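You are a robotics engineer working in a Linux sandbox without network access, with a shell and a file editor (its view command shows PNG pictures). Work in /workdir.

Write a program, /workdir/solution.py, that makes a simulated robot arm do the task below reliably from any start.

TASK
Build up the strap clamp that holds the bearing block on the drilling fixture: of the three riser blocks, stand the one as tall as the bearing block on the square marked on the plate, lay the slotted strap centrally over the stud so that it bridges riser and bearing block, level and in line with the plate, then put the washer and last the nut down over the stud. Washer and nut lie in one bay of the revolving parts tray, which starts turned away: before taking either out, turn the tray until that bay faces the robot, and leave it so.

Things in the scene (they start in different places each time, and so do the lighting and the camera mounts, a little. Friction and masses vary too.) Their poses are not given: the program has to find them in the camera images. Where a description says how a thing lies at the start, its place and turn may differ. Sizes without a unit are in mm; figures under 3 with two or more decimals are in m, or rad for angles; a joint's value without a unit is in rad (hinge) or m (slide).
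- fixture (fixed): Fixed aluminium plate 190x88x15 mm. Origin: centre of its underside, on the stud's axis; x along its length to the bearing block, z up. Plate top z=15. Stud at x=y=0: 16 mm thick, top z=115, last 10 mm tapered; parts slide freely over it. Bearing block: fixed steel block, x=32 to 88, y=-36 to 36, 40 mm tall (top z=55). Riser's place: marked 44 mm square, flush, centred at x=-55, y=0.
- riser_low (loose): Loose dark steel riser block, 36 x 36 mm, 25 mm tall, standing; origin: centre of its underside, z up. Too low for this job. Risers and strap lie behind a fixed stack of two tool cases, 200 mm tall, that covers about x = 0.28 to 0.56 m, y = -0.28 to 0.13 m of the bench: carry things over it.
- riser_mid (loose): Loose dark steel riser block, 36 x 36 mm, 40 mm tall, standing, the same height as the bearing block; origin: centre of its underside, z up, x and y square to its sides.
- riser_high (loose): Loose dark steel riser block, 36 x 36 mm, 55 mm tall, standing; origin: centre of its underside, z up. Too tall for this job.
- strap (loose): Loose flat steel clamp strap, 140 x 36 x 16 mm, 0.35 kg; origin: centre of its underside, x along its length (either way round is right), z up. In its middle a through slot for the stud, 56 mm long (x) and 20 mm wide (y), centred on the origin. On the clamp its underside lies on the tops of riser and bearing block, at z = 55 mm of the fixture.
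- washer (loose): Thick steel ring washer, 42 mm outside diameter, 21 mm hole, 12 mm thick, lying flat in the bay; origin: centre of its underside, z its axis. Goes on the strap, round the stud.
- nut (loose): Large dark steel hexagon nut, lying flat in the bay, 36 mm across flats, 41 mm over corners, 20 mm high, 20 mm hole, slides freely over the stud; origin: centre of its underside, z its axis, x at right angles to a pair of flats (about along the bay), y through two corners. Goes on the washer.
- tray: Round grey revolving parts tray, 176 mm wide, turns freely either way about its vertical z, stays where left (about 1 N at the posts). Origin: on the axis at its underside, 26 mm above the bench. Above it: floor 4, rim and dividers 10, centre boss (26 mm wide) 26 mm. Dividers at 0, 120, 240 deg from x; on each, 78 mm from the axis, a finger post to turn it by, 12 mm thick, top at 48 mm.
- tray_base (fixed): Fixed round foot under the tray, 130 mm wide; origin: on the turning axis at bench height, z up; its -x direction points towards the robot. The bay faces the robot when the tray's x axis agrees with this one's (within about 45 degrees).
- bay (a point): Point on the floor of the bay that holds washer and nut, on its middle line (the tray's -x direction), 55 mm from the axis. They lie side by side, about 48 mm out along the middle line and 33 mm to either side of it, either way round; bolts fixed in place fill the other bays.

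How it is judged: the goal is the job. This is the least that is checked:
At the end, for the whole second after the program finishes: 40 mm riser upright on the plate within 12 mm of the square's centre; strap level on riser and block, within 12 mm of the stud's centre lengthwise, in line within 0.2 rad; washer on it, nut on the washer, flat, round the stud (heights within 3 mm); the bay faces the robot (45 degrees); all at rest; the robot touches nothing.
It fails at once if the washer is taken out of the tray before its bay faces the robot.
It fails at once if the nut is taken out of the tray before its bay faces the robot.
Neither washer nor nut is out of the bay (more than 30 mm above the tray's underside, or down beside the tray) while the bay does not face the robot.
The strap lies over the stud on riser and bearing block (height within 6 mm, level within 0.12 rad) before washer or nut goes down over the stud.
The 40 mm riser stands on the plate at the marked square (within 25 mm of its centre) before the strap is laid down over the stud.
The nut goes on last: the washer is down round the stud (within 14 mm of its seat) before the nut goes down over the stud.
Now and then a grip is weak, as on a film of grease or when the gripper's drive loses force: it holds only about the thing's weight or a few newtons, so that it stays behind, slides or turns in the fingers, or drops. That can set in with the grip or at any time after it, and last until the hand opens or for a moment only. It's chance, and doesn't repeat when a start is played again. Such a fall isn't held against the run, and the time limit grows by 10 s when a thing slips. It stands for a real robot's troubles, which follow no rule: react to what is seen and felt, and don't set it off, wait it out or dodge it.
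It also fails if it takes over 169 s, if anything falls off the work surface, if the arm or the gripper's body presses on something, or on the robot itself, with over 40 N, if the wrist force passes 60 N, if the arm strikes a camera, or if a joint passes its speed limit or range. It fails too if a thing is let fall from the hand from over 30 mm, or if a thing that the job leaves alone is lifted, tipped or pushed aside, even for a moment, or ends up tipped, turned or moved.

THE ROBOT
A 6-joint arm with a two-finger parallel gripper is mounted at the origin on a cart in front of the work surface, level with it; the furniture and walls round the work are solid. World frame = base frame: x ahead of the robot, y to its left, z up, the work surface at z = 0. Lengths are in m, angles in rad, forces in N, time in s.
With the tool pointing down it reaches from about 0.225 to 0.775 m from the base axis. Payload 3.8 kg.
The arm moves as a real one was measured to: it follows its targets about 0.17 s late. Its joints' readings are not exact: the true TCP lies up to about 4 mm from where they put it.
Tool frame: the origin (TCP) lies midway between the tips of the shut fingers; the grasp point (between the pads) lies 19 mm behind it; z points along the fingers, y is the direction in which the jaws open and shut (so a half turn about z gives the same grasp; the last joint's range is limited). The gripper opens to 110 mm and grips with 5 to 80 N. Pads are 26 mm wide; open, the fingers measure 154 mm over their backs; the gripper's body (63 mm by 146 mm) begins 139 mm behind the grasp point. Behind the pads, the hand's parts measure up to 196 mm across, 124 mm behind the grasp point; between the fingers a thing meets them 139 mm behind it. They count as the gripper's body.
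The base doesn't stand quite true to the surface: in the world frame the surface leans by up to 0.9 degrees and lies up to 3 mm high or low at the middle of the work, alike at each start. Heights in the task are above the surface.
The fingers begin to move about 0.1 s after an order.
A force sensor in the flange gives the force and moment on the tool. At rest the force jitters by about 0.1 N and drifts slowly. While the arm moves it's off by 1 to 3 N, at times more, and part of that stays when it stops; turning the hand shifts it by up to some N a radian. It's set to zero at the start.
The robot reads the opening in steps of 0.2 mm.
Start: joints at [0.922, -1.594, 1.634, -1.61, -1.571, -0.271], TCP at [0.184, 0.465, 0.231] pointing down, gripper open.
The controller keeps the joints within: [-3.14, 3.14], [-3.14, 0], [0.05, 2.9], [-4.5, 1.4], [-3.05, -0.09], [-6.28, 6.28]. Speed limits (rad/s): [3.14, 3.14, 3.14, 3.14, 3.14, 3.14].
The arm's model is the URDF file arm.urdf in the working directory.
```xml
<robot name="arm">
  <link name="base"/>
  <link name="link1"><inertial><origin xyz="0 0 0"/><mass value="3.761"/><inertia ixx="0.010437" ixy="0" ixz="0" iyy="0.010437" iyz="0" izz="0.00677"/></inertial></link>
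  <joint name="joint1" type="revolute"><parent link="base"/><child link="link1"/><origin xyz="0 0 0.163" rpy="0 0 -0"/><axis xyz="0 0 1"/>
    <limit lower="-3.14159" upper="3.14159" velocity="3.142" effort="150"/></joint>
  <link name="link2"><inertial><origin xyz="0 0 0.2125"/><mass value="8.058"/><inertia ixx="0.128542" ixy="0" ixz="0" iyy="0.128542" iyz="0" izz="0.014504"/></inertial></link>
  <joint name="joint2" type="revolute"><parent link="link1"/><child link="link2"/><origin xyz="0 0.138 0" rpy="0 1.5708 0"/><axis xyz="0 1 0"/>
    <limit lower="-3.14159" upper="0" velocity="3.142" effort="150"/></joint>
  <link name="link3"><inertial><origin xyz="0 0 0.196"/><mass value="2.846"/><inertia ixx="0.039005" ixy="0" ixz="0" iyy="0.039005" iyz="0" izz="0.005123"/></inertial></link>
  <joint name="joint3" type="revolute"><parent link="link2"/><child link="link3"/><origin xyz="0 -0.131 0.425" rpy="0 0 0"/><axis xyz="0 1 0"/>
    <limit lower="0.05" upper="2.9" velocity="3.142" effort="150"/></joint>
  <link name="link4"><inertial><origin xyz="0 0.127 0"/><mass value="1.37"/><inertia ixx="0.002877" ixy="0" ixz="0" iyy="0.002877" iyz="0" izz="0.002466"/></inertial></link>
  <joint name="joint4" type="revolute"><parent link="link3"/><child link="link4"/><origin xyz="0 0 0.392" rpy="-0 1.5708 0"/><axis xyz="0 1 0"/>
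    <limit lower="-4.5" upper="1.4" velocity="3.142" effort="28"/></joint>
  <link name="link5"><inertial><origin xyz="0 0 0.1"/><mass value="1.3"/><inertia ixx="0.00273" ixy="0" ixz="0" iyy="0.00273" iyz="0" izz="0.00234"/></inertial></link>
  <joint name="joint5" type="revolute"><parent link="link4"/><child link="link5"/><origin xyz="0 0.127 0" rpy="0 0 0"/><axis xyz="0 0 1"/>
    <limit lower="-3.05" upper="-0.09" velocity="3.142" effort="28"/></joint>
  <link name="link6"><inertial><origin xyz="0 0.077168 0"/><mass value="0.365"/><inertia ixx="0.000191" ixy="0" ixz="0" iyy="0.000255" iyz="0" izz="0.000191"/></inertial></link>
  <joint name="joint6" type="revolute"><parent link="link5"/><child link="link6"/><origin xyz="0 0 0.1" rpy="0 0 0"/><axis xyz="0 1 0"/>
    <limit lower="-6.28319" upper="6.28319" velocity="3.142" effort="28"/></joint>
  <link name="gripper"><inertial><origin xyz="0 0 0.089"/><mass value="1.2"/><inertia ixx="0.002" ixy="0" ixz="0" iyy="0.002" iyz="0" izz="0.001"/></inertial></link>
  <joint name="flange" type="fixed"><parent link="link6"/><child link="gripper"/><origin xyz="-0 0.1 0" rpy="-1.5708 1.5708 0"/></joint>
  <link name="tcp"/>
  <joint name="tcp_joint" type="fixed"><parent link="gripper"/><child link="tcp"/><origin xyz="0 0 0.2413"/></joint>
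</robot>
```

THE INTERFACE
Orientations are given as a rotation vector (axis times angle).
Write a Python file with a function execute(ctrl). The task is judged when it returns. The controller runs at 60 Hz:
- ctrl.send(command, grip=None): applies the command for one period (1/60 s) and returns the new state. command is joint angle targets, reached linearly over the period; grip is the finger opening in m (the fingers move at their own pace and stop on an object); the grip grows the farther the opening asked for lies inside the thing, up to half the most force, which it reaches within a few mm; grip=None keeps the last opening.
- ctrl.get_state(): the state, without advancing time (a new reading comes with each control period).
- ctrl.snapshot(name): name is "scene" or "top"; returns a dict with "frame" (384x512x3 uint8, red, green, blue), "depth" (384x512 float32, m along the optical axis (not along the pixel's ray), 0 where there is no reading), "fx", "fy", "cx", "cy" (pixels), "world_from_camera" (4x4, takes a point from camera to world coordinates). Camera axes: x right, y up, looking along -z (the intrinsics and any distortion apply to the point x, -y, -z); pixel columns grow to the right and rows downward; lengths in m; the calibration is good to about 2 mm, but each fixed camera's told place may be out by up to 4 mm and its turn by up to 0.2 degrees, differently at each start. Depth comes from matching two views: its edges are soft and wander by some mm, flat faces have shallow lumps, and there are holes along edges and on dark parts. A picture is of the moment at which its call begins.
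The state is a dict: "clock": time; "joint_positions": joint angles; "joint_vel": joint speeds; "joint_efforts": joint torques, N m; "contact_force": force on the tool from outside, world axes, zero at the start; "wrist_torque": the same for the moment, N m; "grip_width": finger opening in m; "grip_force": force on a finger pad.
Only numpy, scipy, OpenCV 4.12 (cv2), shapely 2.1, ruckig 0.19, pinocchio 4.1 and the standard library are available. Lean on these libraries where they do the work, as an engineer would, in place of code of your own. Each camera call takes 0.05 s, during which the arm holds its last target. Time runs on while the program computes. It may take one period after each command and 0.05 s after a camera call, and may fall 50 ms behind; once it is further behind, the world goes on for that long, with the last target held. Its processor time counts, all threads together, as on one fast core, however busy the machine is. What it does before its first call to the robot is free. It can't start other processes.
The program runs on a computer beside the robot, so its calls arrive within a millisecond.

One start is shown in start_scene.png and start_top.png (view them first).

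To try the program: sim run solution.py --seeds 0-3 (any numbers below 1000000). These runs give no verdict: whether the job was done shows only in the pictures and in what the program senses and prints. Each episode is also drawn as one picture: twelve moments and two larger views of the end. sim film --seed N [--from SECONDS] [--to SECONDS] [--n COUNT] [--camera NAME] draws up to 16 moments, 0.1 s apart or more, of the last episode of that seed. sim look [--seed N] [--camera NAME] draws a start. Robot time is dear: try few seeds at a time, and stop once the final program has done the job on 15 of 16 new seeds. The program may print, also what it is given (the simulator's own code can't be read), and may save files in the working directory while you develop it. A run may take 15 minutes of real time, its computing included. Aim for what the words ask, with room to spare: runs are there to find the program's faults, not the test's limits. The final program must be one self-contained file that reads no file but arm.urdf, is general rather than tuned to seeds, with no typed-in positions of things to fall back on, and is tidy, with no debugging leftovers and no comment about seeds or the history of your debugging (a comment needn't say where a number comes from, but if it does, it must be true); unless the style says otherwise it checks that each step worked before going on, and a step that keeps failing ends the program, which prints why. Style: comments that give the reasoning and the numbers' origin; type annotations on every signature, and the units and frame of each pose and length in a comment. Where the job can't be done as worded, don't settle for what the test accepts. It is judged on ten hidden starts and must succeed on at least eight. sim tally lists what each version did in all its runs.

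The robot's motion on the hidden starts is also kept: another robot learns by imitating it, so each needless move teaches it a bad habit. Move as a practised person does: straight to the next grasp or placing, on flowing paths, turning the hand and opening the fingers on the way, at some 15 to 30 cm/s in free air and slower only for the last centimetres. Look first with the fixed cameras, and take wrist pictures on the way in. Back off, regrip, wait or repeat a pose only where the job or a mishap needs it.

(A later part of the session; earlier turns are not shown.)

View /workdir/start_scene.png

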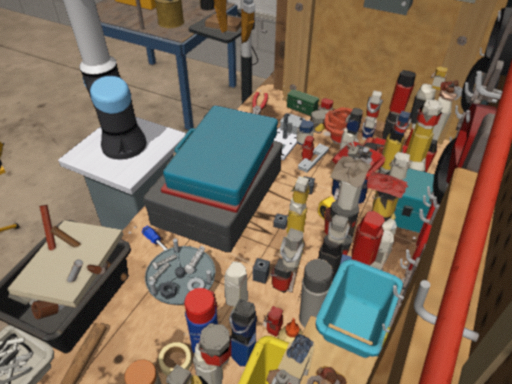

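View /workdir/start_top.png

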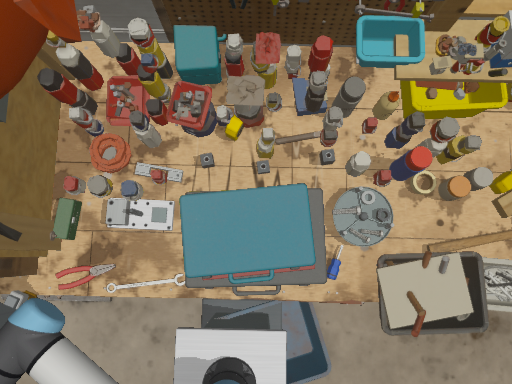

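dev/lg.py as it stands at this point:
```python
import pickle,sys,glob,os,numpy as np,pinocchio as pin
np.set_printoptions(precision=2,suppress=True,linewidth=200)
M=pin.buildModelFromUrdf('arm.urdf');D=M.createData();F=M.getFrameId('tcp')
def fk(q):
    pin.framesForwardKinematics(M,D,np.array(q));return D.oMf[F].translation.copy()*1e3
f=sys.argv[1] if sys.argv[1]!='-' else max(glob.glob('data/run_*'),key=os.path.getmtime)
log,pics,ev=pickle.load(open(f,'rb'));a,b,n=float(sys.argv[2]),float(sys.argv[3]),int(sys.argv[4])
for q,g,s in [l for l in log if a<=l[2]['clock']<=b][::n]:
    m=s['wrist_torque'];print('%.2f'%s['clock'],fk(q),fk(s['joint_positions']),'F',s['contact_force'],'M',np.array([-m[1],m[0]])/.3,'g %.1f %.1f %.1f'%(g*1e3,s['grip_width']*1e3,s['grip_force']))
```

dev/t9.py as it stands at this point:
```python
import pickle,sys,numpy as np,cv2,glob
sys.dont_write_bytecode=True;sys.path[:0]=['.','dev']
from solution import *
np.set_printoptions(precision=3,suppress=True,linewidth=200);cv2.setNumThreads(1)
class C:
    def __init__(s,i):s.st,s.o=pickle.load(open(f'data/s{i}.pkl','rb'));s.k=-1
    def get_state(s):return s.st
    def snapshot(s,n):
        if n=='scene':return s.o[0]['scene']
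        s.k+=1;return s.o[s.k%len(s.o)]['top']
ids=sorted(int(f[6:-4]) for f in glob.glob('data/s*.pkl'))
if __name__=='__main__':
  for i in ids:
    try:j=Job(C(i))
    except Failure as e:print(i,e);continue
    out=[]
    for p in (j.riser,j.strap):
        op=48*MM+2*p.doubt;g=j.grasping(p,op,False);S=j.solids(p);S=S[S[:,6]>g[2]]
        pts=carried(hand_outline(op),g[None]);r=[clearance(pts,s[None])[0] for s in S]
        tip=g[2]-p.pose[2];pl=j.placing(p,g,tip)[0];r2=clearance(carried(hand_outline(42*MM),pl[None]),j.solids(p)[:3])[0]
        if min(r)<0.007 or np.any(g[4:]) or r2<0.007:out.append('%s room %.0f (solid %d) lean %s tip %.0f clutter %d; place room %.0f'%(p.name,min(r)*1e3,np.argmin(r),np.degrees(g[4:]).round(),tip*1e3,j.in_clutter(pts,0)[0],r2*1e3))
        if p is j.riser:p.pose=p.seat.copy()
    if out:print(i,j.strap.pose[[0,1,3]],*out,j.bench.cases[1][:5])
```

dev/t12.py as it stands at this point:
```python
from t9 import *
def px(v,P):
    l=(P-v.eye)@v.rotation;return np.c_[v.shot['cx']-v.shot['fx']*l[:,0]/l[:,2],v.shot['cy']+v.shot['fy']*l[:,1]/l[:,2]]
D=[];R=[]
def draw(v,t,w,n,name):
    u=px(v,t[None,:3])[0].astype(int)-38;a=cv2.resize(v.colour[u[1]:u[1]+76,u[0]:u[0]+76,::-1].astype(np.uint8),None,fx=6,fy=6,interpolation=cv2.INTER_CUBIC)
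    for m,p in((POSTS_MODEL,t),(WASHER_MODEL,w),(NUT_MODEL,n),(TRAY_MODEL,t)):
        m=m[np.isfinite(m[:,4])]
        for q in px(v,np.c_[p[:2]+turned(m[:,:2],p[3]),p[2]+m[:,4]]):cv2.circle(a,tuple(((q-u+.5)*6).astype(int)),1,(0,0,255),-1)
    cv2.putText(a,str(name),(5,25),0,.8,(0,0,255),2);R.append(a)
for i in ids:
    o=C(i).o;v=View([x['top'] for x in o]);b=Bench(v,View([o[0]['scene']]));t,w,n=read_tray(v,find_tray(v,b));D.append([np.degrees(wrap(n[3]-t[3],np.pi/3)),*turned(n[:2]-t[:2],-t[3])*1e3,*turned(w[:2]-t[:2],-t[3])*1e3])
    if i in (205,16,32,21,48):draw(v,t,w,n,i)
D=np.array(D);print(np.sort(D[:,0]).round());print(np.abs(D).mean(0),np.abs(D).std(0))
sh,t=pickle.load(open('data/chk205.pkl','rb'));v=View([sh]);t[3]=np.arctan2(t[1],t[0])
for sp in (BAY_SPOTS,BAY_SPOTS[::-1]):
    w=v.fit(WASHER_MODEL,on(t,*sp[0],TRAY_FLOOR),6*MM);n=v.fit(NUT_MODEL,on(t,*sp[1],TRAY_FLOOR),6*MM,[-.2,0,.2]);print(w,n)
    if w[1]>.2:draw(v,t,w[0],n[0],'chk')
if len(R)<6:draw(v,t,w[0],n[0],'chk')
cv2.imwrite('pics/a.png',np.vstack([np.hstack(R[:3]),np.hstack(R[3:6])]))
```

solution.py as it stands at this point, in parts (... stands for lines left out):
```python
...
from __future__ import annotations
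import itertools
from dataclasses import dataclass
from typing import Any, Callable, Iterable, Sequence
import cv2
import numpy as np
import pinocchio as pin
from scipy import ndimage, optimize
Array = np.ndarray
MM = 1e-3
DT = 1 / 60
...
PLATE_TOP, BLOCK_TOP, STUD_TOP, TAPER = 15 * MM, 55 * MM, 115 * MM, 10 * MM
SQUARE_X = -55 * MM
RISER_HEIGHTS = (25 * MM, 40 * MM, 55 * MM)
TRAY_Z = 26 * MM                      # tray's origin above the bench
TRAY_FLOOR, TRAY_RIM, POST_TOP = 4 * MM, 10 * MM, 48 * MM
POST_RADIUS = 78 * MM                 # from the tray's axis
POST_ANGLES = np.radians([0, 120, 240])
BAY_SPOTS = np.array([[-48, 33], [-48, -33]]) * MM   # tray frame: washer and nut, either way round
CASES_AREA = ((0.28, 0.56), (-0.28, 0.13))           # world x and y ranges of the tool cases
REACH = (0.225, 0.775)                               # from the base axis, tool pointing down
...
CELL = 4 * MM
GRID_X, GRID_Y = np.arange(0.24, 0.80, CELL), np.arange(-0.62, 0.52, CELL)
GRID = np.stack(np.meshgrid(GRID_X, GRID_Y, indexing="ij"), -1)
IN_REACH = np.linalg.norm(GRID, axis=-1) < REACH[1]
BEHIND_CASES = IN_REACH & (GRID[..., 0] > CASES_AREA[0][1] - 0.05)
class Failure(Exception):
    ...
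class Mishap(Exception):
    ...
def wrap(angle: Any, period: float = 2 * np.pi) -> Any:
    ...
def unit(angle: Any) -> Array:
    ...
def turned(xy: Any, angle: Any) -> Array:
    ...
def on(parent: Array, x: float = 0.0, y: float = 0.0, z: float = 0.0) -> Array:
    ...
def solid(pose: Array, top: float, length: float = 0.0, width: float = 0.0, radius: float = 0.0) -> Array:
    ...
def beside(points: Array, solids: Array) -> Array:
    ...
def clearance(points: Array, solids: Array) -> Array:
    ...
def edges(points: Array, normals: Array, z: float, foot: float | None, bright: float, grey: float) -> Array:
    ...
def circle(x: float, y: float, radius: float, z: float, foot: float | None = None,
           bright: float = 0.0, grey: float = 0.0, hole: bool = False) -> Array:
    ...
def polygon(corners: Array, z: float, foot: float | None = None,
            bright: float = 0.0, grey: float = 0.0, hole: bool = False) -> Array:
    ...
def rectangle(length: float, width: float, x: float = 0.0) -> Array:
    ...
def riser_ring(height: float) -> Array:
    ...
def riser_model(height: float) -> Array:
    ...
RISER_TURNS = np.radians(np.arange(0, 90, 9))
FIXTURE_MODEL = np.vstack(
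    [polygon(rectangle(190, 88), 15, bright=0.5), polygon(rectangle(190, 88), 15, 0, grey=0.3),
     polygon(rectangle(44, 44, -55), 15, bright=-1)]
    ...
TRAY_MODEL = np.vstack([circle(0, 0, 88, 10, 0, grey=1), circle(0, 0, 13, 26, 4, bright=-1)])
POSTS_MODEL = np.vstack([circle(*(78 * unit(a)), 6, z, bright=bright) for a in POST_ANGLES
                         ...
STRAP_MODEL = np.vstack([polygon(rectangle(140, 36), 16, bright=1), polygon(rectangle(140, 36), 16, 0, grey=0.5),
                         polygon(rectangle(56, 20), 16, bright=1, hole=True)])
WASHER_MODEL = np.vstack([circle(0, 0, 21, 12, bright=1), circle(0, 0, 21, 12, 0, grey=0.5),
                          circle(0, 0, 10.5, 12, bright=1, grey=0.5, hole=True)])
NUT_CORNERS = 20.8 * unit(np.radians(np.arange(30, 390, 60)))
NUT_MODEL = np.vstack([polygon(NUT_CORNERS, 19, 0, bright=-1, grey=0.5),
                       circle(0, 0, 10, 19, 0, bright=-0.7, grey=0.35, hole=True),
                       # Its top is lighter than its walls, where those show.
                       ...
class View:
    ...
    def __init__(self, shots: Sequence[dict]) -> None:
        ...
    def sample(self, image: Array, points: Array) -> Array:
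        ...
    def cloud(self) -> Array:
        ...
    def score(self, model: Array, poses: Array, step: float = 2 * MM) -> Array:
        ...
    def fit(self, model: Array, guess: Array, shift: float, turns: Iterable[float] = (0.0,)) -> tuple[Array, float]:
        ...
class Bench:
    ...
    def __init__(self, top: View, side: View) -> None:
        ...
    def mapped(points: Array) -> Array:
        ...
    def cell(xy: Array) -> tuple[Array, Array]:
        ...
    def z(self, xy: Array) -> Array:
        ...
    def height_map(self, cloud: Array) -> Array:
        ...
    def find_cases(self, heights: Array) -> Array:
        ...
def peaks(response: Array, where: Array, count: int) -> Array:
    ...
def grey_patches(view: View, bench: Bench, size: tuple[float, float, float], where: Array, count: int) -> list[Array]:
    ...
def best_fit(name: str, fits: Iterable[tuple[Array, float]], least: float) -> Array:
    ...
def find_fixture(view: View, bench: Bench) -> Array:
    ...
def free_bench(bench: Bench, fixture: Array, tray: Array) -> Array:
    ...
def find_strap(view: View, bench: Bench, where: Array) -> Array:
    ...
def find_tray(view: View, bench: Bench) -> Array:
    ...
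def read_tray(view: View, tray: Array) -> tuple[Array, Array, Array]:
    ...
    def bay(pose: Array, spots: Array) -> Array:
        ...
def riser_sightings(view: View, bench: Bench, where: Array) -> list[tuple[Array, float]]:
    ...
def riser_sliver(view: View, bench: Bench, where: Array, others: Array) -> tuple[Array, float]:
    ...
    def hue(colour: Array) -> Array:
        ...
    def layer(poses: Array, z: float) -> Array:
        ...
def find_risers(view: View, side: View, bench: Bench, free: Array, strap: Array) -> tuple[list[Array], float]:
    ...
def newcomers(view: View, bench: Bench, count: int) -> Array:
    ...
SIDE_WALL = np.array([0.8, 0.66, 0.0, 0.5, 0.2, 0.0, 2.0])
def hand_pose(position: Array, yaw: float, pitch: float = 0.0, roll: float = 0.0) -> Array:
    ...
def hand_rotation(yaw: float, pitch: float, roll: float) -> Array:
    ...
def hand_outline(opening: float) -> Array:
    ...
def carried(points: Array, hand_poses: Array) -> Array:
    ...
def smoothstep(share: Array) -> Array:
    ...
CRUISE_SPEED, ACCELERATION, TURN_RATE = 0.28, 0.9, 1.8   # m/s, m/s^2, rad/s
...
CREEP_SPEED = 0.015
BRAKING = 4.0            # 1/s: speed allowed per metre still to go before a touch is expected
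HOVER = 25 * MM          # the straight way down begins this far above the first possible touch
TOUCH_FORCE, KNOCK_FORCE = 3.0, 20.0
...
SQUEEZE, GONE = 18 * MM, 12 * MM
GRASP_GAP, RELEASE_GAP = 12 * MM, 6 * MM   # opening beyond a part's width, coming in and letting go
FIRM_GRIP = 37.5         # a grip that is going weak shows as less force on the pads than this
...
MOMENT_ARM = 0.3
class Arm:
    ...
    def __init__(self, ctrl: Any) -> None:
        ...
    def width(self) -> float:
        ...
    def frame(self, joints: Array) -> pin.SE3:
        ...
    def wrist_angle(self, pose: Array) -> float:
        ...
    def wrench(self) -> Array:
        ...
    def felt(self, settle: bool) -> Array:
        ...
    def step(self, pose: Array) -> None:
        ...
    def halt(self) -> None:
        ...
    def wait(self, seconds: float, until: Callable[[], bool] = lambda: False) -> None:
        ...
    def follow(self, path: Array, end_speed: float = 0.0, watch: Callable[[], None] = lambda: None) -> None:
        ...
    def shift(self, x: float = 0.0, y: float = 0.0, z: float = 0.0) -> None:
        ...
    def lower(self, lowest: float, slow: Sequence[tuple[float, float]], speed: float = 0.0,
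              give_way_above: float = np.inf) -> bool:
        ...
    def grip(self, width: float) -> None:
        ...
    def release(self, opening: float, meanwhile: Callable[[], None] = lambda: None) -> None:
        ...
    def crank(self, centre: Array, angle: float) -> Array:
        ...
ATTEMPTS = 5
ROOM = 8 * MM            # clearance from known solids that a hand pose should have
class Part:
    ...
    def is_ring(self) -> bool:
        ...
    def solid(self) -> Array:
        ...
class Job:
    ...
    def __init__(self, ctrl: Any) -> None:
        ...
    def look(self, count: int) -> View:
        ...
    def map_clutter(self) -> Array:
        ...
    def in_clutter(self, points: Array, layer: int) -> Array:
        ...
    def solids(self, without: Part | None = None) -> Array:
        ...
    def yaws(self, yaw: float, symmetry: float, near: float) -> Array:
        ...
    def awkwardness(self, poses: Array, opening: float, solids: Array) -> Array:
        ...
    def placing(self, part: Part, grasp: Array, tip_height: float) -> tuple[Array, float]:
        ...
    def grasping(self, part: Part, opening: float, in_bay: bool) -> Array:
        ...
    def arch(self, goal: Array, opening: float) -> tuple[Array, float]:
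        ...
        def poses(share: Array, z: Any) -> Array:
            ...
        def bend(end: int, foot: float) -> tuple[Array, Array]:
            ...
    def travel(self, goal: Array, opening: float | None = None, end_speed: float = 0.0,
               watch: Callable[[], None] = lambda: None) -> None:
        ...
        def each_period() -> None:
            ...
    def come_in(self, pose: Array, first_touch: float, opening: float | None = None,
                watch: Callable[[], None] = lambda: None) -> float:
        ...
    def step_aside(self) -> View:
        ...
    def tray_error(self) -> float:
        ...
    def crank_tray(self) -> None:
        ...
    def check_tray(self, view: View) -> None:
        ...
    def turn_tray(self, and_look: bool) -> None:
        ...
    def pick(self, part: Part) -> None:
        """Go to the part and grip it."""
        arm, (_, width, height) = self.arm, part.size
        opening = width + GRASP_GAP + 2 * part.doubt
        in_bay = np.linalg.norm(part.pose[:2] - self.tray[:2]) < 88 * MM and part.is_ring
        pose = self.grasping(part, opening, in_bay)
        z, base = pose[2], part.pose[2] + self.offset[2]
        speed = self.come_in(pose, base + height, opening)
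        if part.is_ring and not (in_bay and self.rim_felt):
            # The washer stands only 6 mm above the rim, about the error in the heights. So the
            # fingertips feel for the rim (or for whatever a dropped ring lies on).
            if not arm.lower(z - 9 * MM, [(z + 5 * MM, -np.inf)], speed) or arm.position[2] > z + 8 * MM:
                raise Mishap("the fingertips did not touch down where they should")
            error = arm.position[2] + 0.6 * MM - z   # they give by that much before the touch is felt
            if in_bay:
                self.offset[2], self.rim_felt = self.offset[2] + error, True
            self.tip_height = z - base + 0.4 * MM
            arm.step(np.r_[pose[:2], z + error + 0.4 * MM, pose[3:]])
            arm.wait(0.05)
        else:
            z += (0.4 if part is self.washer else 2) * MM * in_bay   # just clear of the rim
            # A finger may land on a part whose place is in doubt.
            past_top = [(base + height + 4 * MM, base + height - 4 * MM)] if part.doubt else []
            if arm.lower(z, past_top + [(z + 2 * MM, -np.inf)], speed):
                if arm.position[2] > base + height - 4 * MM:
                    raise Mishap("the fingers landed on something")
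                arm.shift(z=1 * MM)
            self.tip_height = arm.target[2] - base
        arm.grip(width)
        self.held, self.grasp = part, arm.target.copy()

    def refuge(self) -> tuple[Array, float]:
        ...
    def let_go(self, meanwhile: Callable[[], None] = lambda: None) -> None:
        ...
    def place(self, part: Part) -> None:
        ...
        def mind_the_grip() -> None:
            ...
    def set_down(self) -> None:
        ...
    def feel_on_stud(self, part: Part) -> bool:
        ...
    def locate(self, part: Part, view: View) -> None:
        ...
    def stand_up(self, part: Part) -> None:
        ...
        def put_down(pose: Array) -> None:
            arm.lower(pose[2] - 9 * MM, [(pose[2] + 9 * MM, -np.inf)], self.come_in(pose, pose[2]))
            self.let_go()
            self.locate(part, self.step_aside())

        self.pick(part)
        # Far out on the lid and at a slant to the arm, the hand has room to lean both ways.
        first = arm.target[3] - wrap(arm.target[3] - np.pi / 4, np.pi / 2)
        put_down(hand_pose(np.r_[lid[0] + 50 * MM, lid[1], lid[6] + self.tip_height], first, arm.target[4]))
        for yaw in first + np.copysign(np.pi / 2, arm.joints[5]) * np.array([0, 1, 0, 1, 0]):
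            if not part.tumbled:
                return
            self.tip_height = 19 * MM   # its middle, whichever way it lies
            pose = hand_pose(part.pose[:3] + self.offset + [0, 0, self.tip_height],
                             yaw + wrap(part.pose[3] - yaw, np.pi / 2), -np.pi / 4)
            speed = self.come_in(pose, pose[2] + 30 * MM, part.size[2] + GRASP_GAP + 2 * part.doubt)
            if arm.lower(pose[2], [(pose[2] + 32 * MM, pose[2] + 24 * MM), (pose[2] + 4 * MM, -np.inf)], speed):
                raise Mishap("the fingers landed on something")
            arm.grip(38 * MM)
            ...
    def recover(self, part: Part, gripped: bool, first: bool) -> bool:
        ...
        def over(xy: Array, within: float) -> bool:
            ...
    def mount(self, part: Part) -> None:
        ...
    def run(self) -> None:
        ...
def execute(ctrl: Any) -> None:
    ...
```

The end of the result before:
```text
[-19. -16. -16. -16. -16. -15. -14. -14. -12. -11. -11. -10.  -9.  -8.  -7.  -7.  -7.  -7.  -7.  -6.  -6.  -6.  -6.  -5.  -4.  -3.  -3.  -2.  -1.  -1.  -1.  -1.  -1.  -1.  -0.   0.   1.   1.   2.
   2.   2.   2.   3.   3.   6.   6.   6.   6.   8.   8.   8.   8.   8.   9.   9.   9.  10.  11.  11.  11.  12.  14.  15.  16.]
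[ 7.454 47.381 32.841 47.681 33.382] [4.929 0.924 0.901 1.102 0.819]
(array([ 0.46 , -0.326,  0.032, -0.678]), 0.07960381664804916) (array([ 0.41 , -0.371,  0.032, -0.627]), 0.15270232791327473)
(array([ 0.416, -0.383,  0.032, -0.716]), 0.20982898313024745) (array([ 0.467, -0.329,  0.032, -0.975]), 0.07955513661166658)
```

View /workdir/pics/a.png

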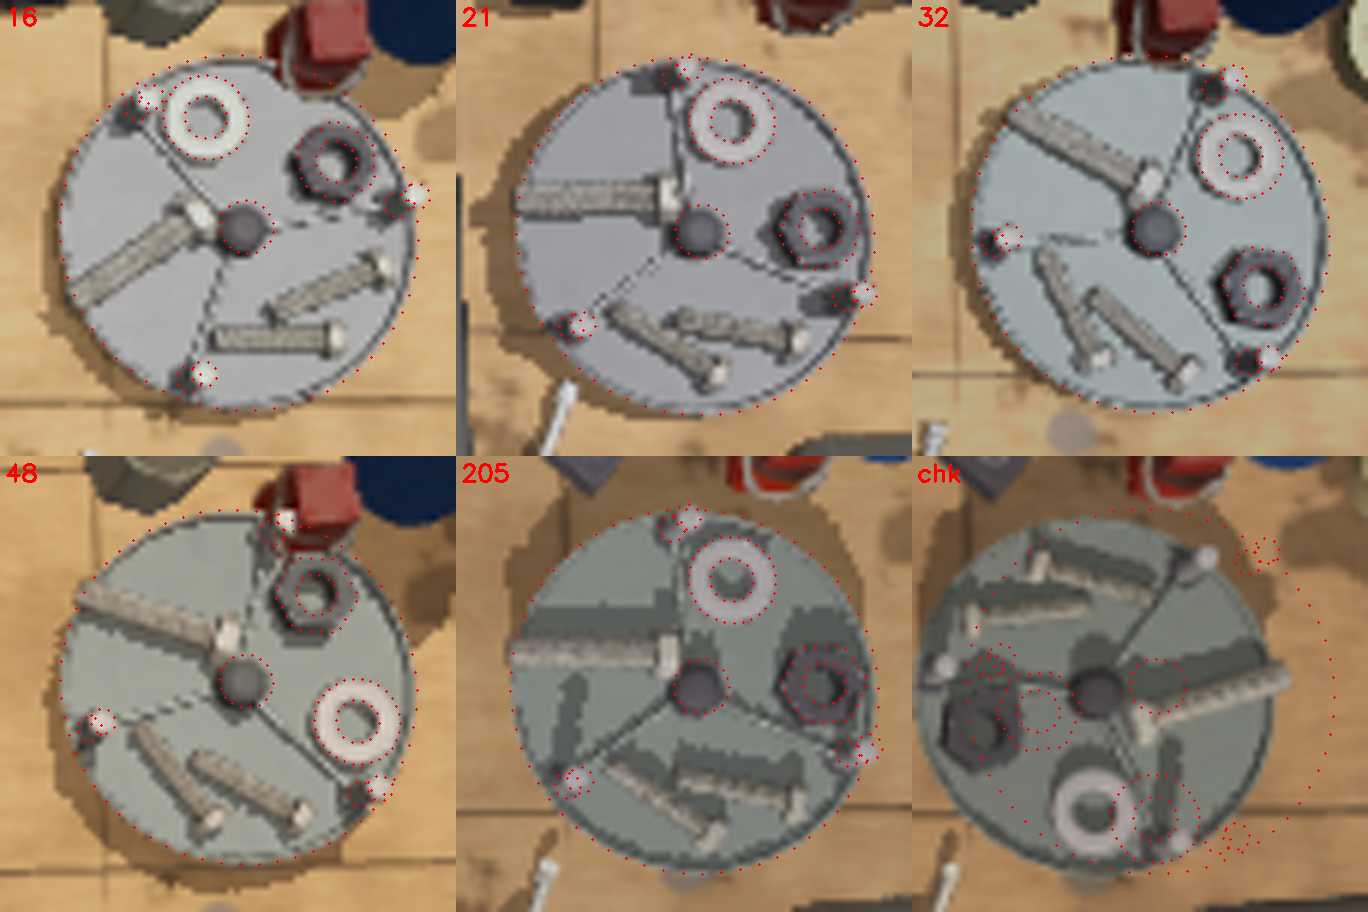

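```bash
cd /workdir; cat > dev/mk.sh <<'E'
sed -e 's/^        strayed = np.linalg.norm(arm.position.*/&; DBG("place", part.name, touched, (arm.position - pose[:3]) * 1e3, pose[3:])/' -e 's/^        self.held, self.grasp = part, arm.target.copy()/&; DBG("picked", arm.width*1e3, arm.target)/' solution.py | cat - dev/harness.py > dev/run.py
E
sh dev/mk.sh; sim run dev/run.py --seeds 201,205,206,15 | grep -v -e drawn -e printed
```

```text
seed 201: ran (69.1 s, 0.98 s of it while the program computed)
  peaks (forces smoothed over 0.04 s; joint_speed as a share of its limit): {'wrist_N': 18.21, 'joint_speed': 0.4}
    14.4 picked 34.0 [0.67  0.083 0.012 0.136 0.    0.   ]
    17.9 place riser True [ 0.217  0.099 -0.367] [1.601 0.    0.   ]
    riser: in place after 18 s
    21.4 picked 33.5 [0.594 0.077 0.008 1.553 0.    0.262]
    25.7 place strap True [ 0.595 -0.044  1.398] [1.601 0.    0.131]
    tray: the bay is 1 degrees from facing the robot
    strap: in place after 26 s
    30.7 picked 37.0 [ 0.464 -0.408  0.039  0.843  0.     0.   ]
    36.3 place washer True [ 0.298  0.097 -0.379] [2.109 0.    0.   ]
    washer: in place after 37 s
    nut: the fingers landed on something
    nut: the fingers landed on something
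    nut: the fingers landed on something
    nut: the fingers landed on something
    61.0 picked 36.25 [ 0.419 -0.457  0.04   0.447  0.     0.   ]
    66.6 place nut True [-0.024  1.254 -0.606] [1.82 0.   0.  ]
    nut: in place after 67 s
    weak at []
    data/run_23104056.pkl
seed 205: ran (47.81 s, 0.46 s of it while the program computed)
  peaks (forces smoothed over 0.04 s; joint_speed as a share of its limit): {'wrist_N': 10.39, 'joint_speed': 0.43}
    12.7 picked 34.0 [ 0.614 -0.09   0.013 -6.313  0.     0.   ]
    16.6 place riser True [0.166 0.133 1.179] [-4.809  0.     0.   ]
    riser: in place after 17 s
    20.0 picked 33.5 [ 0.616  0.122  0.005 -4.849  0.     0.087]
    24.3 place strap True [ 0.384 -0.11   1.309] [-4.809  0.     0.044]
    tray: the bay is 1 degrees from facing the robot
    strap: in place after 25 s
    29.5 picked 33.75 [ 0.421 -0.383  0.037 -5.348  0.     0.   ]
    35.2 place washer True [0.135 0.044 0.461] [-3.932  0.     0.   ]
    washer: in place after 36 s
    40.0 picked 32.25 [ 0.461 -0.331  0.039 -5.325  0.     0.   ]
    45.4 place nut True [0.602 0.349 0.925] [-4.025  0.     0.   ]
    nut: in place after 46 s
    weak at []
    data/run_23056228.pkl
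seed 206: ran (49.97 s, 0.55 s of it while the program computed)
  peaks (forces smoothed over 0.04 s; joint_speed as a share of its limit): {'wrist_N': 10.6, 'joint_speed': 0.48}
    14.3 picked 34.0 [ 0.673 -0.081  0.013 -7.226  0.     0.   ]
    17.8 place riser True [0.337 0.067 0.811] [-7.91  0.    0.  ]
    riser: it may not be properly seated
    riser: in place after 20 s
    23.7 picked 33.5 [ 0.62   0.194  0.003 -7.759  0.     0.   ]
    27.3 place strap True [ 1.274 -0.056  0.253] [-7.91  0.    0.  ]
    tray: the bay is 1 degrees from facing the robot
    strap: in place after 28 s
    32.4 picked 37.0 [ 0.445 -0.395  0.039 -8.588  0.     0.   ]
    37.9 place washer True [0.93  2.338 0.958] [-7.381  0.     0.   ]
    washer: in place after 38 s
    42.4 picked 33.5 [ 0.486 -0.341  0.04  -8.38   0.     0.   ]
    47.5 place nut True [0.307 0.295 1.435] [-7.285  0.     0.   ]
    nut: in place after 48 s
    weak at []
    data/run_23062801.pkl
seed 15: ran (42.97 s, 0.93 s of it while the program computed)
  peaks (forces smoothed over 0.04 s; joint_speed as a share of its limit): {'wrist_N': 5.16, 'joint_speed': 0.43}
    riser: the fingers landed on something
    riser: the fingers closed to 18 mm, not 36 mm
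    riser: the fingers closed to 18 mm, not 36 mm
    riser: the fingers closed to 18 mm, not 36 mm
    riser: the fingers closed to 18 mm, not 36 mm
    Stopped: the riser could not be put in place in 5 attempts
    weak at []
    data/run_23107930.pkl
4 run
```

```bash
cd /workdir; python3 dev/lg.py data/run_23104056.pkl 40 42.3 4; python3 dev/lg.py data/run_23104056.pkl 59.3 61.2 4; cat > dev/t13.py <<'E'
from t9 import *
exec(open('dev/t12.py').read().split('for i in ids')[0].split('\n',1)[1])
l,p,e=pickle.load(open(sys.argv[1],'rb'));T=sorted({x[0] for x in p if x[1]=='top'});G=[]
for t in T:
    if G and t-G[-1][-1]<1:G[-1].append(t)
    else:G.append([t])
for g in G[:6]:
    v=View([x[2] for x in p if x[1]=='top' and x[0] in g])
    if g is G[0]:b=Bench(v,v);tr=find_tray(v,b)
    if g is G[0] or g is G[1]:tr,w,n=read_tray(v,tr);print(tr,w,n,np.degrees(n[3]-tr[3]))
    else:n,s=v.fit(NUT_MODEL,n,6*MM,np.arange(0,1.04,.2));print(n,s,np.degrees(wrap(n[3]-tr[3],np.pi/3)))
    draw(v,tr,w,n,'%.0f'%g[0])
cv2.imwrite('pics/a.png',np.vstack([np.hstack(R[:3]),np.hstack(R[3:6])]))
E
python3 dev/t13.py data/run_23104056.pkl
```

View /workdir/pics/a.png

```text
40.01 [ 419.07 -455.47   96.89] [ 419.35 -441.8   135.53] F [ 0.84 -2.87  1.65] M [-0.07 -0.44] g 48.0 48.0 0.0
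40.08 [ 419.08 -456.53   84.29] [ 419.3  -448.52  119.12] F [ 0.04 -2.7   0.91] M [ 0.01 -0.47] g 48.0 48.0 0.0
40.14 [ 419.08 -456.68   75.21] [ 419.19 -452.59  103.75] F [-0.88 -2.33  0.7 ] M [-0.04 -0.3 ] g 48.0 48.0 0.0
40.21 [ 419.08 -456.68   66.4 ] [ 419.1  -454.76   90.79] F [-0.67 -2.08 -0.33] M [-0.09 -0.13] g 48.0 48.0 0.0
40.27 [ 419.08 -456.68   59.7 ] [ 419.1  -455.84   79.93] F [-0.39 -1.34  0.22] M [-0.07 -0.07] g 48.0 48.0 0.0
40.34 [ 419.08 -456.68   54.62] [ 419.07 -456.29   70.8 ] F [-0.42 -1.58 -0.35] M [-0.05  0.04] g 48.0 48.0 0.0
40.41 [ 419.08 -456.68   50.76] [ 419.06 -456.49   63.48] F [-0.01 -1.22 -0.05] M [-0.02  0.06] g 48.0 48.0 0.0
40.48 [ 419.08 -456.68   47.84] [ 419.11 -456.57   57.67] F [ 1.19 -1.32  0.72] M [1.14 0.27] g 48.0 48.0 0.9
40.54 [ 419.08 -456.68   45.61] [ 419.43 -456.64   53.34] F [ 4.79 -1.86  3.69] M [3.68 0.68] g 48.0 48.0 2.4
40.61 [ 419.08 -456.68   52.13] [ 419.79 -456.74   50.13] F [ 6.98 -1.04  5.99] M [5.44 1.05] g 48.0 48.0 4.0
40.67 [ 419.08 -456.68   52.67] [ 419.89 -456.63   49.59] F [ 7.66 -1.51  3.28] M [6.26 0.25] g 48.0 48.0 4.1
40.74 [ 419.08 -456.68   55.34] [ 419.88 -456.55   50.78] F [ 6.01 -1.63 -1.49] M [ 6.02 -0.07] g 48.0 48.0 3.0
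40.81 [ 419.08 -456.68   62.24] [ 419.7  -456.46   52.45] F [ 4.6  -1.1  -2.01] M [4.78 0.16] g 48.0 48.0 2.3
40.88 [ 419.08 -456.68   73.16] [ 419.43 -456.38   55.82] F [ 2.5  -1.37 -1.66] M [2.35 0.15] g 48.0 48.0 1.1
40.94 [ 419.04 -456.64   88.19] [ 419.09 -456.41   62.1 ] F [ 0.55 -1.62 -0.4 ] M [-0.05  0.09] g 48.0 48.0 0.0
41.01 [ 418.56 -456.11  106.21] [ 418.99 -456.49   71.92] F [ 0.19 -1.98 -1.14] M [-0.01  0.01] g 48.0 48.0 0.0
41.08 [ 417.24 -454.68  124.72] [ 418.91 -456.5    85.33] F [-0.11 -2.33 -0.33] M [0.08 0.02] g 48.0 48.0 0.0
41.14 [ 414.91 -452.14  143.01] [ 418.46 -456.12  101.37] F [ 0.64 -1.84  0.38] M [ 0.08 -0.11] g 48.0 48.0 0.0
41.21 [ 411.45 -448.36  160.9 ] [ 417.33 -454.95  118.71] F [ 0.09 -3.02  0.66] M [ 0.22 -0.12] g 48.0 48.0 0.0
41.27 [ 406.65 -443.14  178.1 ] [ 415.25 -452.74  136.51] F [-0.06 -1.43  0.41] M [ 0.19 -0.15] g 48.0 48.0 0.0
41.34 [ 400.39 -436.31  194.23] [ 412.06 -449.29  154.2 ] F [ 1.   -2.82  0.09] M [ 0.19 -0.2 ] g 48.0 48.0 0.0
41.41 [ 392.6  -427.83  208.84] [ 407.59 -444.45  171.38] F [ 0.89 -2.24  0.16] M [ 0.24 -0.22] g 48.0 48.0 0.0
41.48 [ 383.4  -417.8   221.51] [ 401.72 -438.08  187.63] F [ 1.01 -1.63  0.26] M [ 0.25 -0.25] g 48.0 48.0 0.0
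41.54 [ 373.02 -406.49  232.  ] [ 394.42 -430.16  202.55] F [ 0.35 -2.02 -0.22] M [ 0.26 -0.2 ] g 48.0 48.0 0.0
41.61 [ 361.75 -394.21  240.26] [ 385.72 -420.72  215.7 ] F [ 0.02 -1.59  1.21] M [ 0.2  -0.19] g 48.0 48.0 0.0
41.67 [ 349.88 -381.27  246.44] [ 375.88 -410.04  226.96] F [ 0.58 -2.5  -0.12] M [ 0.13 -0.08] g 48.0 48.0 0.0
41.74 [ 337.63 -367.93  250.71] [ 365.06 -398.29  236.1 ] F [ 0.1  -2.52  1.23] M [ 0.04 -0.06] g 48.0 48.0 0.0
41.81 [ 325.18 -354.36  253.41] [ 353.54 -385.77  243.19] F [ 0.41 -2.11  1.69] M [0.03 0.02] g 48.0 48.0 0.0
41.88 [ 312.63 -340.68  254.73] [ 341.54 -372.74  248.38] F [ 0.54 -2.22  0.87] M [0.02 0.06] g 48.0 48.0 0.0
41.94 [ 300.05 -326.97  254.99] [ 329.23 -359.36  251.89] F [ 0.77 -2.27  0.84] M [0.   0.05] g 48.0 48.0 0.0
42.01 [ 287.46 -313.25  254.86] [ 316.75 -345.78  253.96] F [ 0.17 -2.51  1.15] M [-0.01  0.11] g 48.0 48.0 0.0
42.08 [ 274.87 -299.53  254.53] [ 304.18 -332.11  254.97] F [ 0.11 -2.67  1.03] M [-0.02  0.11] g 48.0 48.0 0.0
42.14 [ 262.29 -285.82  253.97] [ 291.56 -318.39  255.31] F [-0.41 -1.32  0.19] M [-0.04  0.17] g 48.0 48.0 0.0
42.21 [ 249.72 -272.12  253.11] [ 278.93 -304.67  255.25] F [ 0.   -3.24  0.36] M [-0.05  0.17] g 48.0 48.0 0.0
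42.27 [ 237.16 -258.44  251.85] [ 266.3  -290.95  254.83] F [-0.04 -1.41  0.65] M [-0.06  0.1 ] g 48.0 48.0 0.0
59.31 [ 419.17 -456.83   75.72] [ 417.29 -454.96  103.9 ] F [-0.5  -1.27  0.13] M [ 0.14 -0.13] g 52.0 52.0 0.0
59.38 [ 419.17 -456.83   70.15] [ 418.25 -455.92   90.99] F [ 0.19 -0.86 -0.59] M [ 0.16 -0.08] g 52.0 52.0 0.0
59.44 [ 419.17 -456.83   65.93] [ 418.7  -456.35   81.21] F [-0.48 -2.01  0.08] M [0.13 0.09] g 52.0 52.0 0.0
59.51 [ 419.17 -456.83   62.72] [ 418.94 -456.58   74.12] F [-0.62 -1.99 -0.68] M [-0.01  0.05] g 52.0 52.0 0.0
59.58 [ 419.17 -456.83   60.28] [ 419.03 -456.68   68.79] F [-0.79 -1.59  0.15] M [0.04 0.09] g 52.0 52.0 0.0
59.64 [ 419.17 -456.83   58.44] [ 419.09 -456.73   64.84] F [-1.35 -1.26  0.51] M [0.06 0.02] g 52.0 52.0 0.0
59.71 [ 419.17 -456.83   57.03] [ 419.14 -456.81   61.93] F [-1.06 -1.1   0.63] M [ 0.07 -0.  ] g 52.0 52.0 0.0
59.77 [ 419.17 -456.83   55.96] [ 419.14 -456.78   59.65] F [-0.82 -1.43  0.87] M [-0.02  0.08] g 52.0 52.0 0.0
59.84 [ 419.17 -456.83   54.96] [ 419.14 -456.79   57.93] F [-0.69 -0.94  0.77] M [0.01 0.  ] g 52.0 52.0 0.0
59.91 [ 419.17 -456.83   53.96] [ 419.15 -456.81   56.59] F [-0.23 -1.39  0.33] M [-0.03  0.03] g 52.0 52.0 0.0
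59.98 [ 419.17 -456.83   52.96] [ 419.16 -456.82   55.44] F [-0.49 -1.33  0.41] M [0.01 0.03] g 52.0 52.0 0.0
60.04 [ 419.17 -456.83   51.96] [ 419.17 -456.83   54.38] F [-0.28 -1.43  0.11] M [0.01 0.05] g 52.0 52.0 0.0
60.11 [ 419.17 -456.83   50.96] [ 419.17 -456.83   53.34] F [ 0.09 -1.74  0.32] M [-0.02  0.1 ] g 52.0 52.0 0.0
60.17 [ 419.17 -456.83   49.96] [ 419.17 -456.83   52.34] F [-0.85 -1.63  0.7 ] M [0.06 0.16] g 52.0 52.0 0.0
60.24 [ 419.17 -456.83   48.96] [ 419.17 -456.83   51.33] F [-0.72 -1.41  0.99] M [0.05 0.08] g 52.0 52.0 0.0
60.31 [ 419.17 -456.83   47.71] [ 419.17 -456.83   50.32] F [-0.73 -1.89  0.69] M [-0.   0.1] g 52.0 52.0 0.0
60.38 [ 419.17 -456.83   45.52] [ 419.18 -456.84   49.26] F [-0.51 -1.46  0.71] M [0.02 0.08] g 52.0 52.0 0.0
60.44 [ 419.17 -456.83   43.86] [ 419.2  -456.87   47.83] F [-0.6  -1.69  0.73] M [-0.01  0.12] g 52.0 52.0 0.0
60.51 [ 419.17 -456.83   42.59] [ 419.18 -456.84   46.15] F [-0.8  -1.86  0.49] M [-0.03  0.13] g 52.0 52.0 0.0
60.58 [ 419.17 -456.83   41.58] [ 419.16 -456.82   44.58] F [-0.33 -1.21  0.93] M [-0.02  0.09] g 52.0 52.0 0.0
60.64 [ 419.17 -456.83   40.58] [ 419.16 -456.82   43.24] F [-0.76 -1.48  0.36] M [0.01 0.12] g 52.0 52.0 0.0
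60.71 [ 419.17 -456.83   40.37] [ 419.16 -456.82   42.08] F [-0.6  -1.66  0.56] M [0.05 0.12] g 52.0 52.0 0.0
60.77 [ 419.17 -456.83   40.37] [ 419.15 -456.79   41.21] F [-0.7  -2.    0.57] M [0.02 0.15] g 18.0 52.0 0.0
60.84 [ 419.17 -456.83   40.37] [ 419.16 -456.8    40.75] F [-0.73 -1.79  0.48] M [0.06 0.12] g 18.0 52.0 0.0
60.91 [ 419.17 -456.83   40.37] [ 419.15 -456.81   40.54] F [-0.63 -1.52  0.71] M [0.02 0.11] g 18.0 43.0 0.0
60.98 [ 419.17 -456.83   40.37] [ 419.17 -456.83   40.49] F [-0.72 -1.2   1.59] M [-0.29  0.55] g 18.0 36.2 40.0
61.04 [ 419.17 -456.83   42.41] [ 419.18 -456.84   40.49] F [-0.84 -1.2   1.74] M [-0.19  0.39] g 18.0 36.2 40.0
61.11 [ 419.17 -456.83   46.59] [ 419.1  -456.71   40.87] F [-0.51 -1.38 -1.18] M [0.04 0.08] g 18.0 36.2 40.0
61.17 [ 419.17 -456.83   55.4 ] [ 419.04 -456.61   42.64] F [-0.48 -1.26 -1.69] M [0.01 0.05] g 18.0 36.2 40.0
[ 0.476 -0.462  0.029  2.461] [ 0.493 -0.519  0.033  2.38 ] [ 0.533 -0.466  0.033  2.6  ] 7.956804626083077
[ 0.476 -0.462  0.029  5.498] [ 0.464 -0.404  0.033  5.555] [ 0.419 -0.452  0.033  5.457] -2.3350804273336205
[ 0.419 -0.452  0.033  5.462] 0.41753365670122283 -2.0431953739169115
[ 0.419 -0.452  0.033  5.462] 0.417592119294693 -2.0431953739169115
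[ 0.419 -0.452  0.033  5.462] 0.417014281108884 -2.0431953739169115
[ 0.419 -0.452  0.033  5.462] 0.4173883007053697 -2.0431953739169115
```

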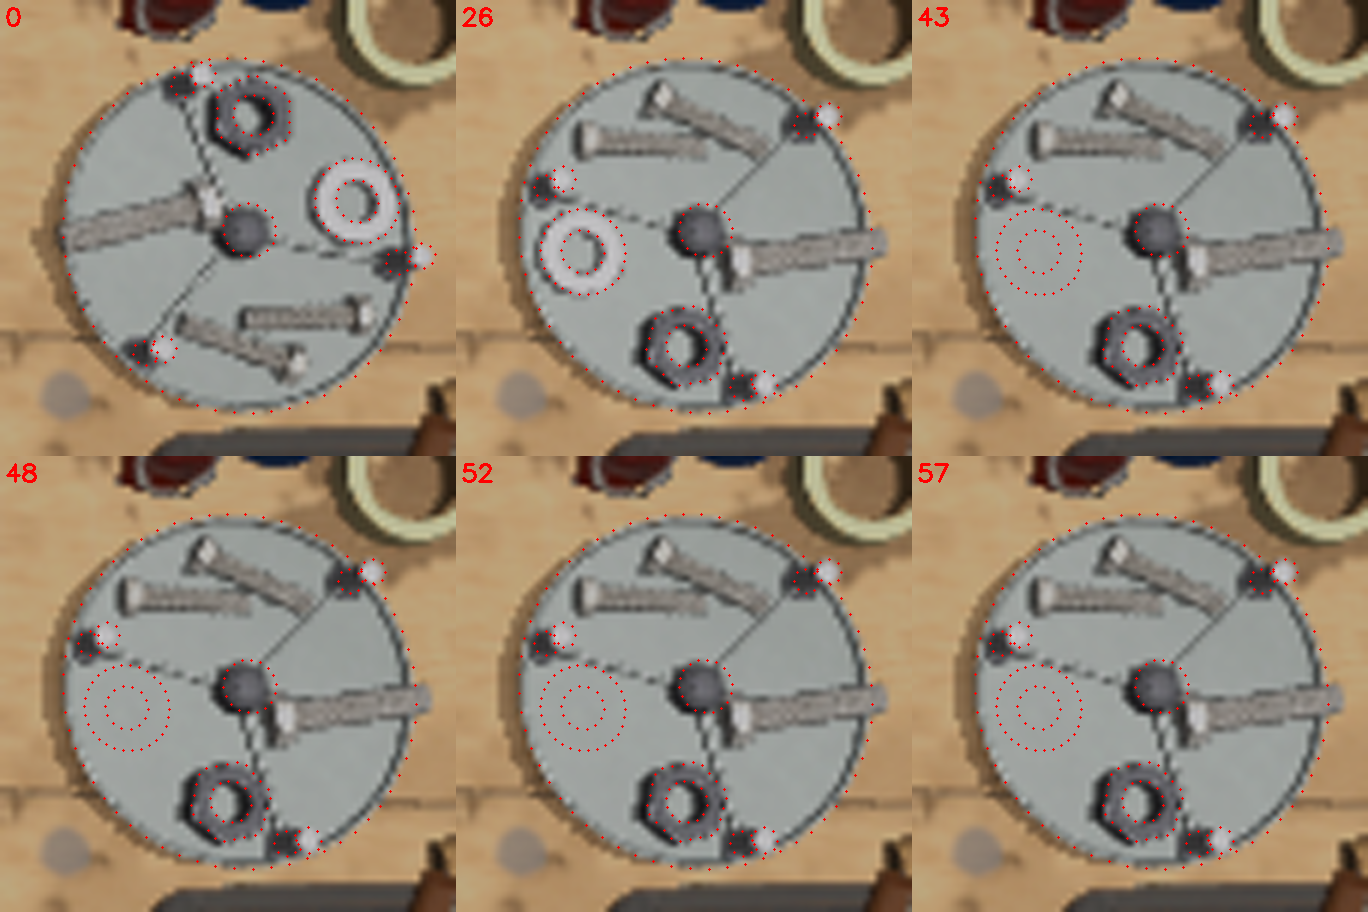

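```bash
cd /workdir; cat > dev/t14.py <<'E'
from t9 import *
np.set_printoptions(precision=0,linewidth=250)
R=[]
for i in (201,3,33):
    j=Job(C(i));h=j.bench.heights
    a=cv2.applyColorMap(np.clip(h[:100,:90][::-1,::-1]/0.15*255,0,255).astype(np.uint8),cv2.COLORMAP_JET);R.append(cv2.resize(a,None,fx=6,fy=6,interpolation=0))
    if i==201:
        I=(GRID_X>.33)&(GRID_X<.41);J=np.nonzero((GRID_Y>-.53)&(GRID_Y<-.37))[0][::2];print(GRID_Y[J]*1e3);print(np.c_[GRID_X[I],h[I][:,J]]*1e3)
cv2.imwrite('pics/a.png',np.hstack(R))
np.set_printoptions(precision=2)
for i in ids:
    j=Job(C(i));d=j.tray_error();out=[]
    for p in (j.washer,j.nut):p.pose=np.r_[j.tray[:2]+turned(p.pose[:2]-j.tray[:2],d),p.pose[2],p.pose[3]+d]
    j.tray[3]+=d
    for p in (j.washer,j.nut):
        op=p.size[1]+GRASP_GAP;g=j.grasping(p,op,True);pts=carried(hand_outline(op),g[None]);n=[int(j.in_clutter(pts,k)[0]) for k in (0,1)]
        if n[1]:out.append((p.name,n,round(np.degrees(wrap(g[3]-j.tray[3]-np.pi/2,np.pi))),g[:2]))
    if out:print(i,j.tray[:2],*out)
E
OMP_NUM_THREADS=1 python3 dev/t14.py
```

View /workdir/pics/a.png

```text
[-528. -520. -512. -504. -496. -488. -480. -472. -464. -456. -448. -440. -432. -424. -416. -408. -400. -392. -384. -376.]
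[[332. 148. 147. 148. 147. 146. 144. 143. 143. 142. 141. 142. 143. 144. 143. 143. 141. 139. 136.   5.   4.]
 [336. 149. 149. 148. 148. 147. 145. 143. 143. 142. 141. 142. 142. 144. 143. 143. 141. 139. 135.   5.   4.]
 [340. 149. 149. 149. 148. 147. 146. 143. 143. 142. 142. 142. 142. 140. 140. 141. 137. 135. 132.   4.   3.]
 [344. 149. 149. 150. 149. 148. 146. 144. 143. 142. 142. 141. 140. 137. 135. 136. 135. 121. 124.   4.   4.]
 [348. 150. 150. 150. 149. 148. 147. 145. 143. 142. 141. 135. 122. 115. 117. 112. 103. 117. 111.   4.   4.]
 [352. 150. 150. 150. 150. 148. 147. 145. 144. 142. 137. 130. 103. 101. 101.  79. 100. 110.   5.   4.   4.]
 [356. 150. 150. 151. 152. 150. 148. 145. 142. 137. 128.  95.  75.  77.  79.  79.  97. 109.   5.   5.   5.]
 [360. 149. 150. 152. 152. 151. 148. 143. 134.  97.  87.  78.  75.  76.  79.  84.  97. 109.   5.   5.   5.]
 [364. 149. 150. 154. 155. 151. 146. 138. 117.  92.  87.  81.  75.  77.  81.  93. 104. 109.   6.   5.   5.]
 [368. 149. 150. 156. 156. 148. 135. 118. 110.  97.  92.  88.  87.  86.  97. 100. 107. 109.   6.   6.   6.]
 [372. 149. 149. 154. 151. 136. 124. 111. 109. 109. 109. 108. 108. 104. 103. 106. 110. 107.   6.   6.   6.]
 [376. 141. 141. 149. 130. 122. 116. 107. 107. 109. 109. 110. 111. 112. 108. 108. 109.   8.   6.   6.   6.]
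 [380. 122. 133.  94.  94.  98.  96.  96.  99. 107. 109. 109. 111. 112. 108.  93.  85.   7.   6.   6.   6.]
 [384. 100.  64.  77.  83.  83.  81.  81.  90.  90.  90.  90.  96.  99.  81.  44.  13.   7.   5.   6.   6.]
 [388.  34.  34.  24.  32.  34.  43.  61.  61.  61.  60.  81.  81.  74.  32.  16.   7.   6.   5.   5.   4.]
 [392.  18.  19.  20.  24.  32.  32.  34.  41.  45.  58.  59.  58.  23.  13.   8.   6.   5.   2.   3.   3.]
 [396.   7.   9.  14.  17.  22.  24.  28.  32.  38.  41.  30.  20.  14.   9.   6.   5.   3.   2.   2.   3.]
 [400.   5.   8.  13.  17.  22.  24.  28.  29.  32.  32.  26.  20.  14.   9.   6.   5.   2.   2.   1.   1.]
 [404.   5.   8.  13.  17.  24.  30.  29.  31.  32.  32.  29.  21.  20.  12.   8.   5.   2.   1.   1.   1.]
 [408.   5.   9.  16.  24.  29.  34.  33.  32.  32.  32.  32.  31.  28.  26.  15.   8.   4.   1.   0.   1.]]
1 [ 0.48 -0.42] ('nut', [0, 6], 3, array([ 0.42, -0.41]))
7 [ 0.48 -0.45] ('nut', [0, 8], -15, array([ 0.42, -0.44]))
14 [ 0.48 -0.44] ('washer', [3, 15], 1, array([ 0.43, -0.43]))
20 [ 0.49 -0.45] ('nut', [0, 6], 9, array([ 0.43, -0.44]))
25 [ 0.47 -0.42] ('washer', [0, 11], -3, array([ 0.42, -0.42]))
26 [ 0.48 -0.44] ('nut', [0, 10], -1, array([ 0.42, -0.43]))
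29 [ 0.48 -0.43] ('nut', [2, 15], -1, array([ 0.42, -0.42]))
30 [ 0.48 -0.41] ('washer', [0, 1], 1, array([ 0.42, -0.4 ]))
33 [ 0.48 -0.43] ('washer', [0, 7], -5, array([ 0.42, -0.42]))
35 [ 0.47 -0.42] ('nut', [4, 19], 6, array([ 0.41, -0.42]))
44 [ 0.48 -0.45] ('washer', [0, 16], -5, array([ 0.43, -0.44]))
49 [ 0.47 -0.43] ('washer', [5, 18], 1, array([ 0.41, -0.42]))
57 [ 0.5  -0.42] ('nut', [0, 1], 6, array([ 0.44, -0.41]))
58 [ 0.49 -0.43] ('nut', [0, 6], 2, array([ 0.43, -0.42]))
60 [ 0.49 -0.42] ('nut', [0, 4], 10, array([ 0.43, -0.41]))
201 [ 0.48 -0.46] ('nut', [11, 30], 8, array([ 0.42, -0.45]))
```

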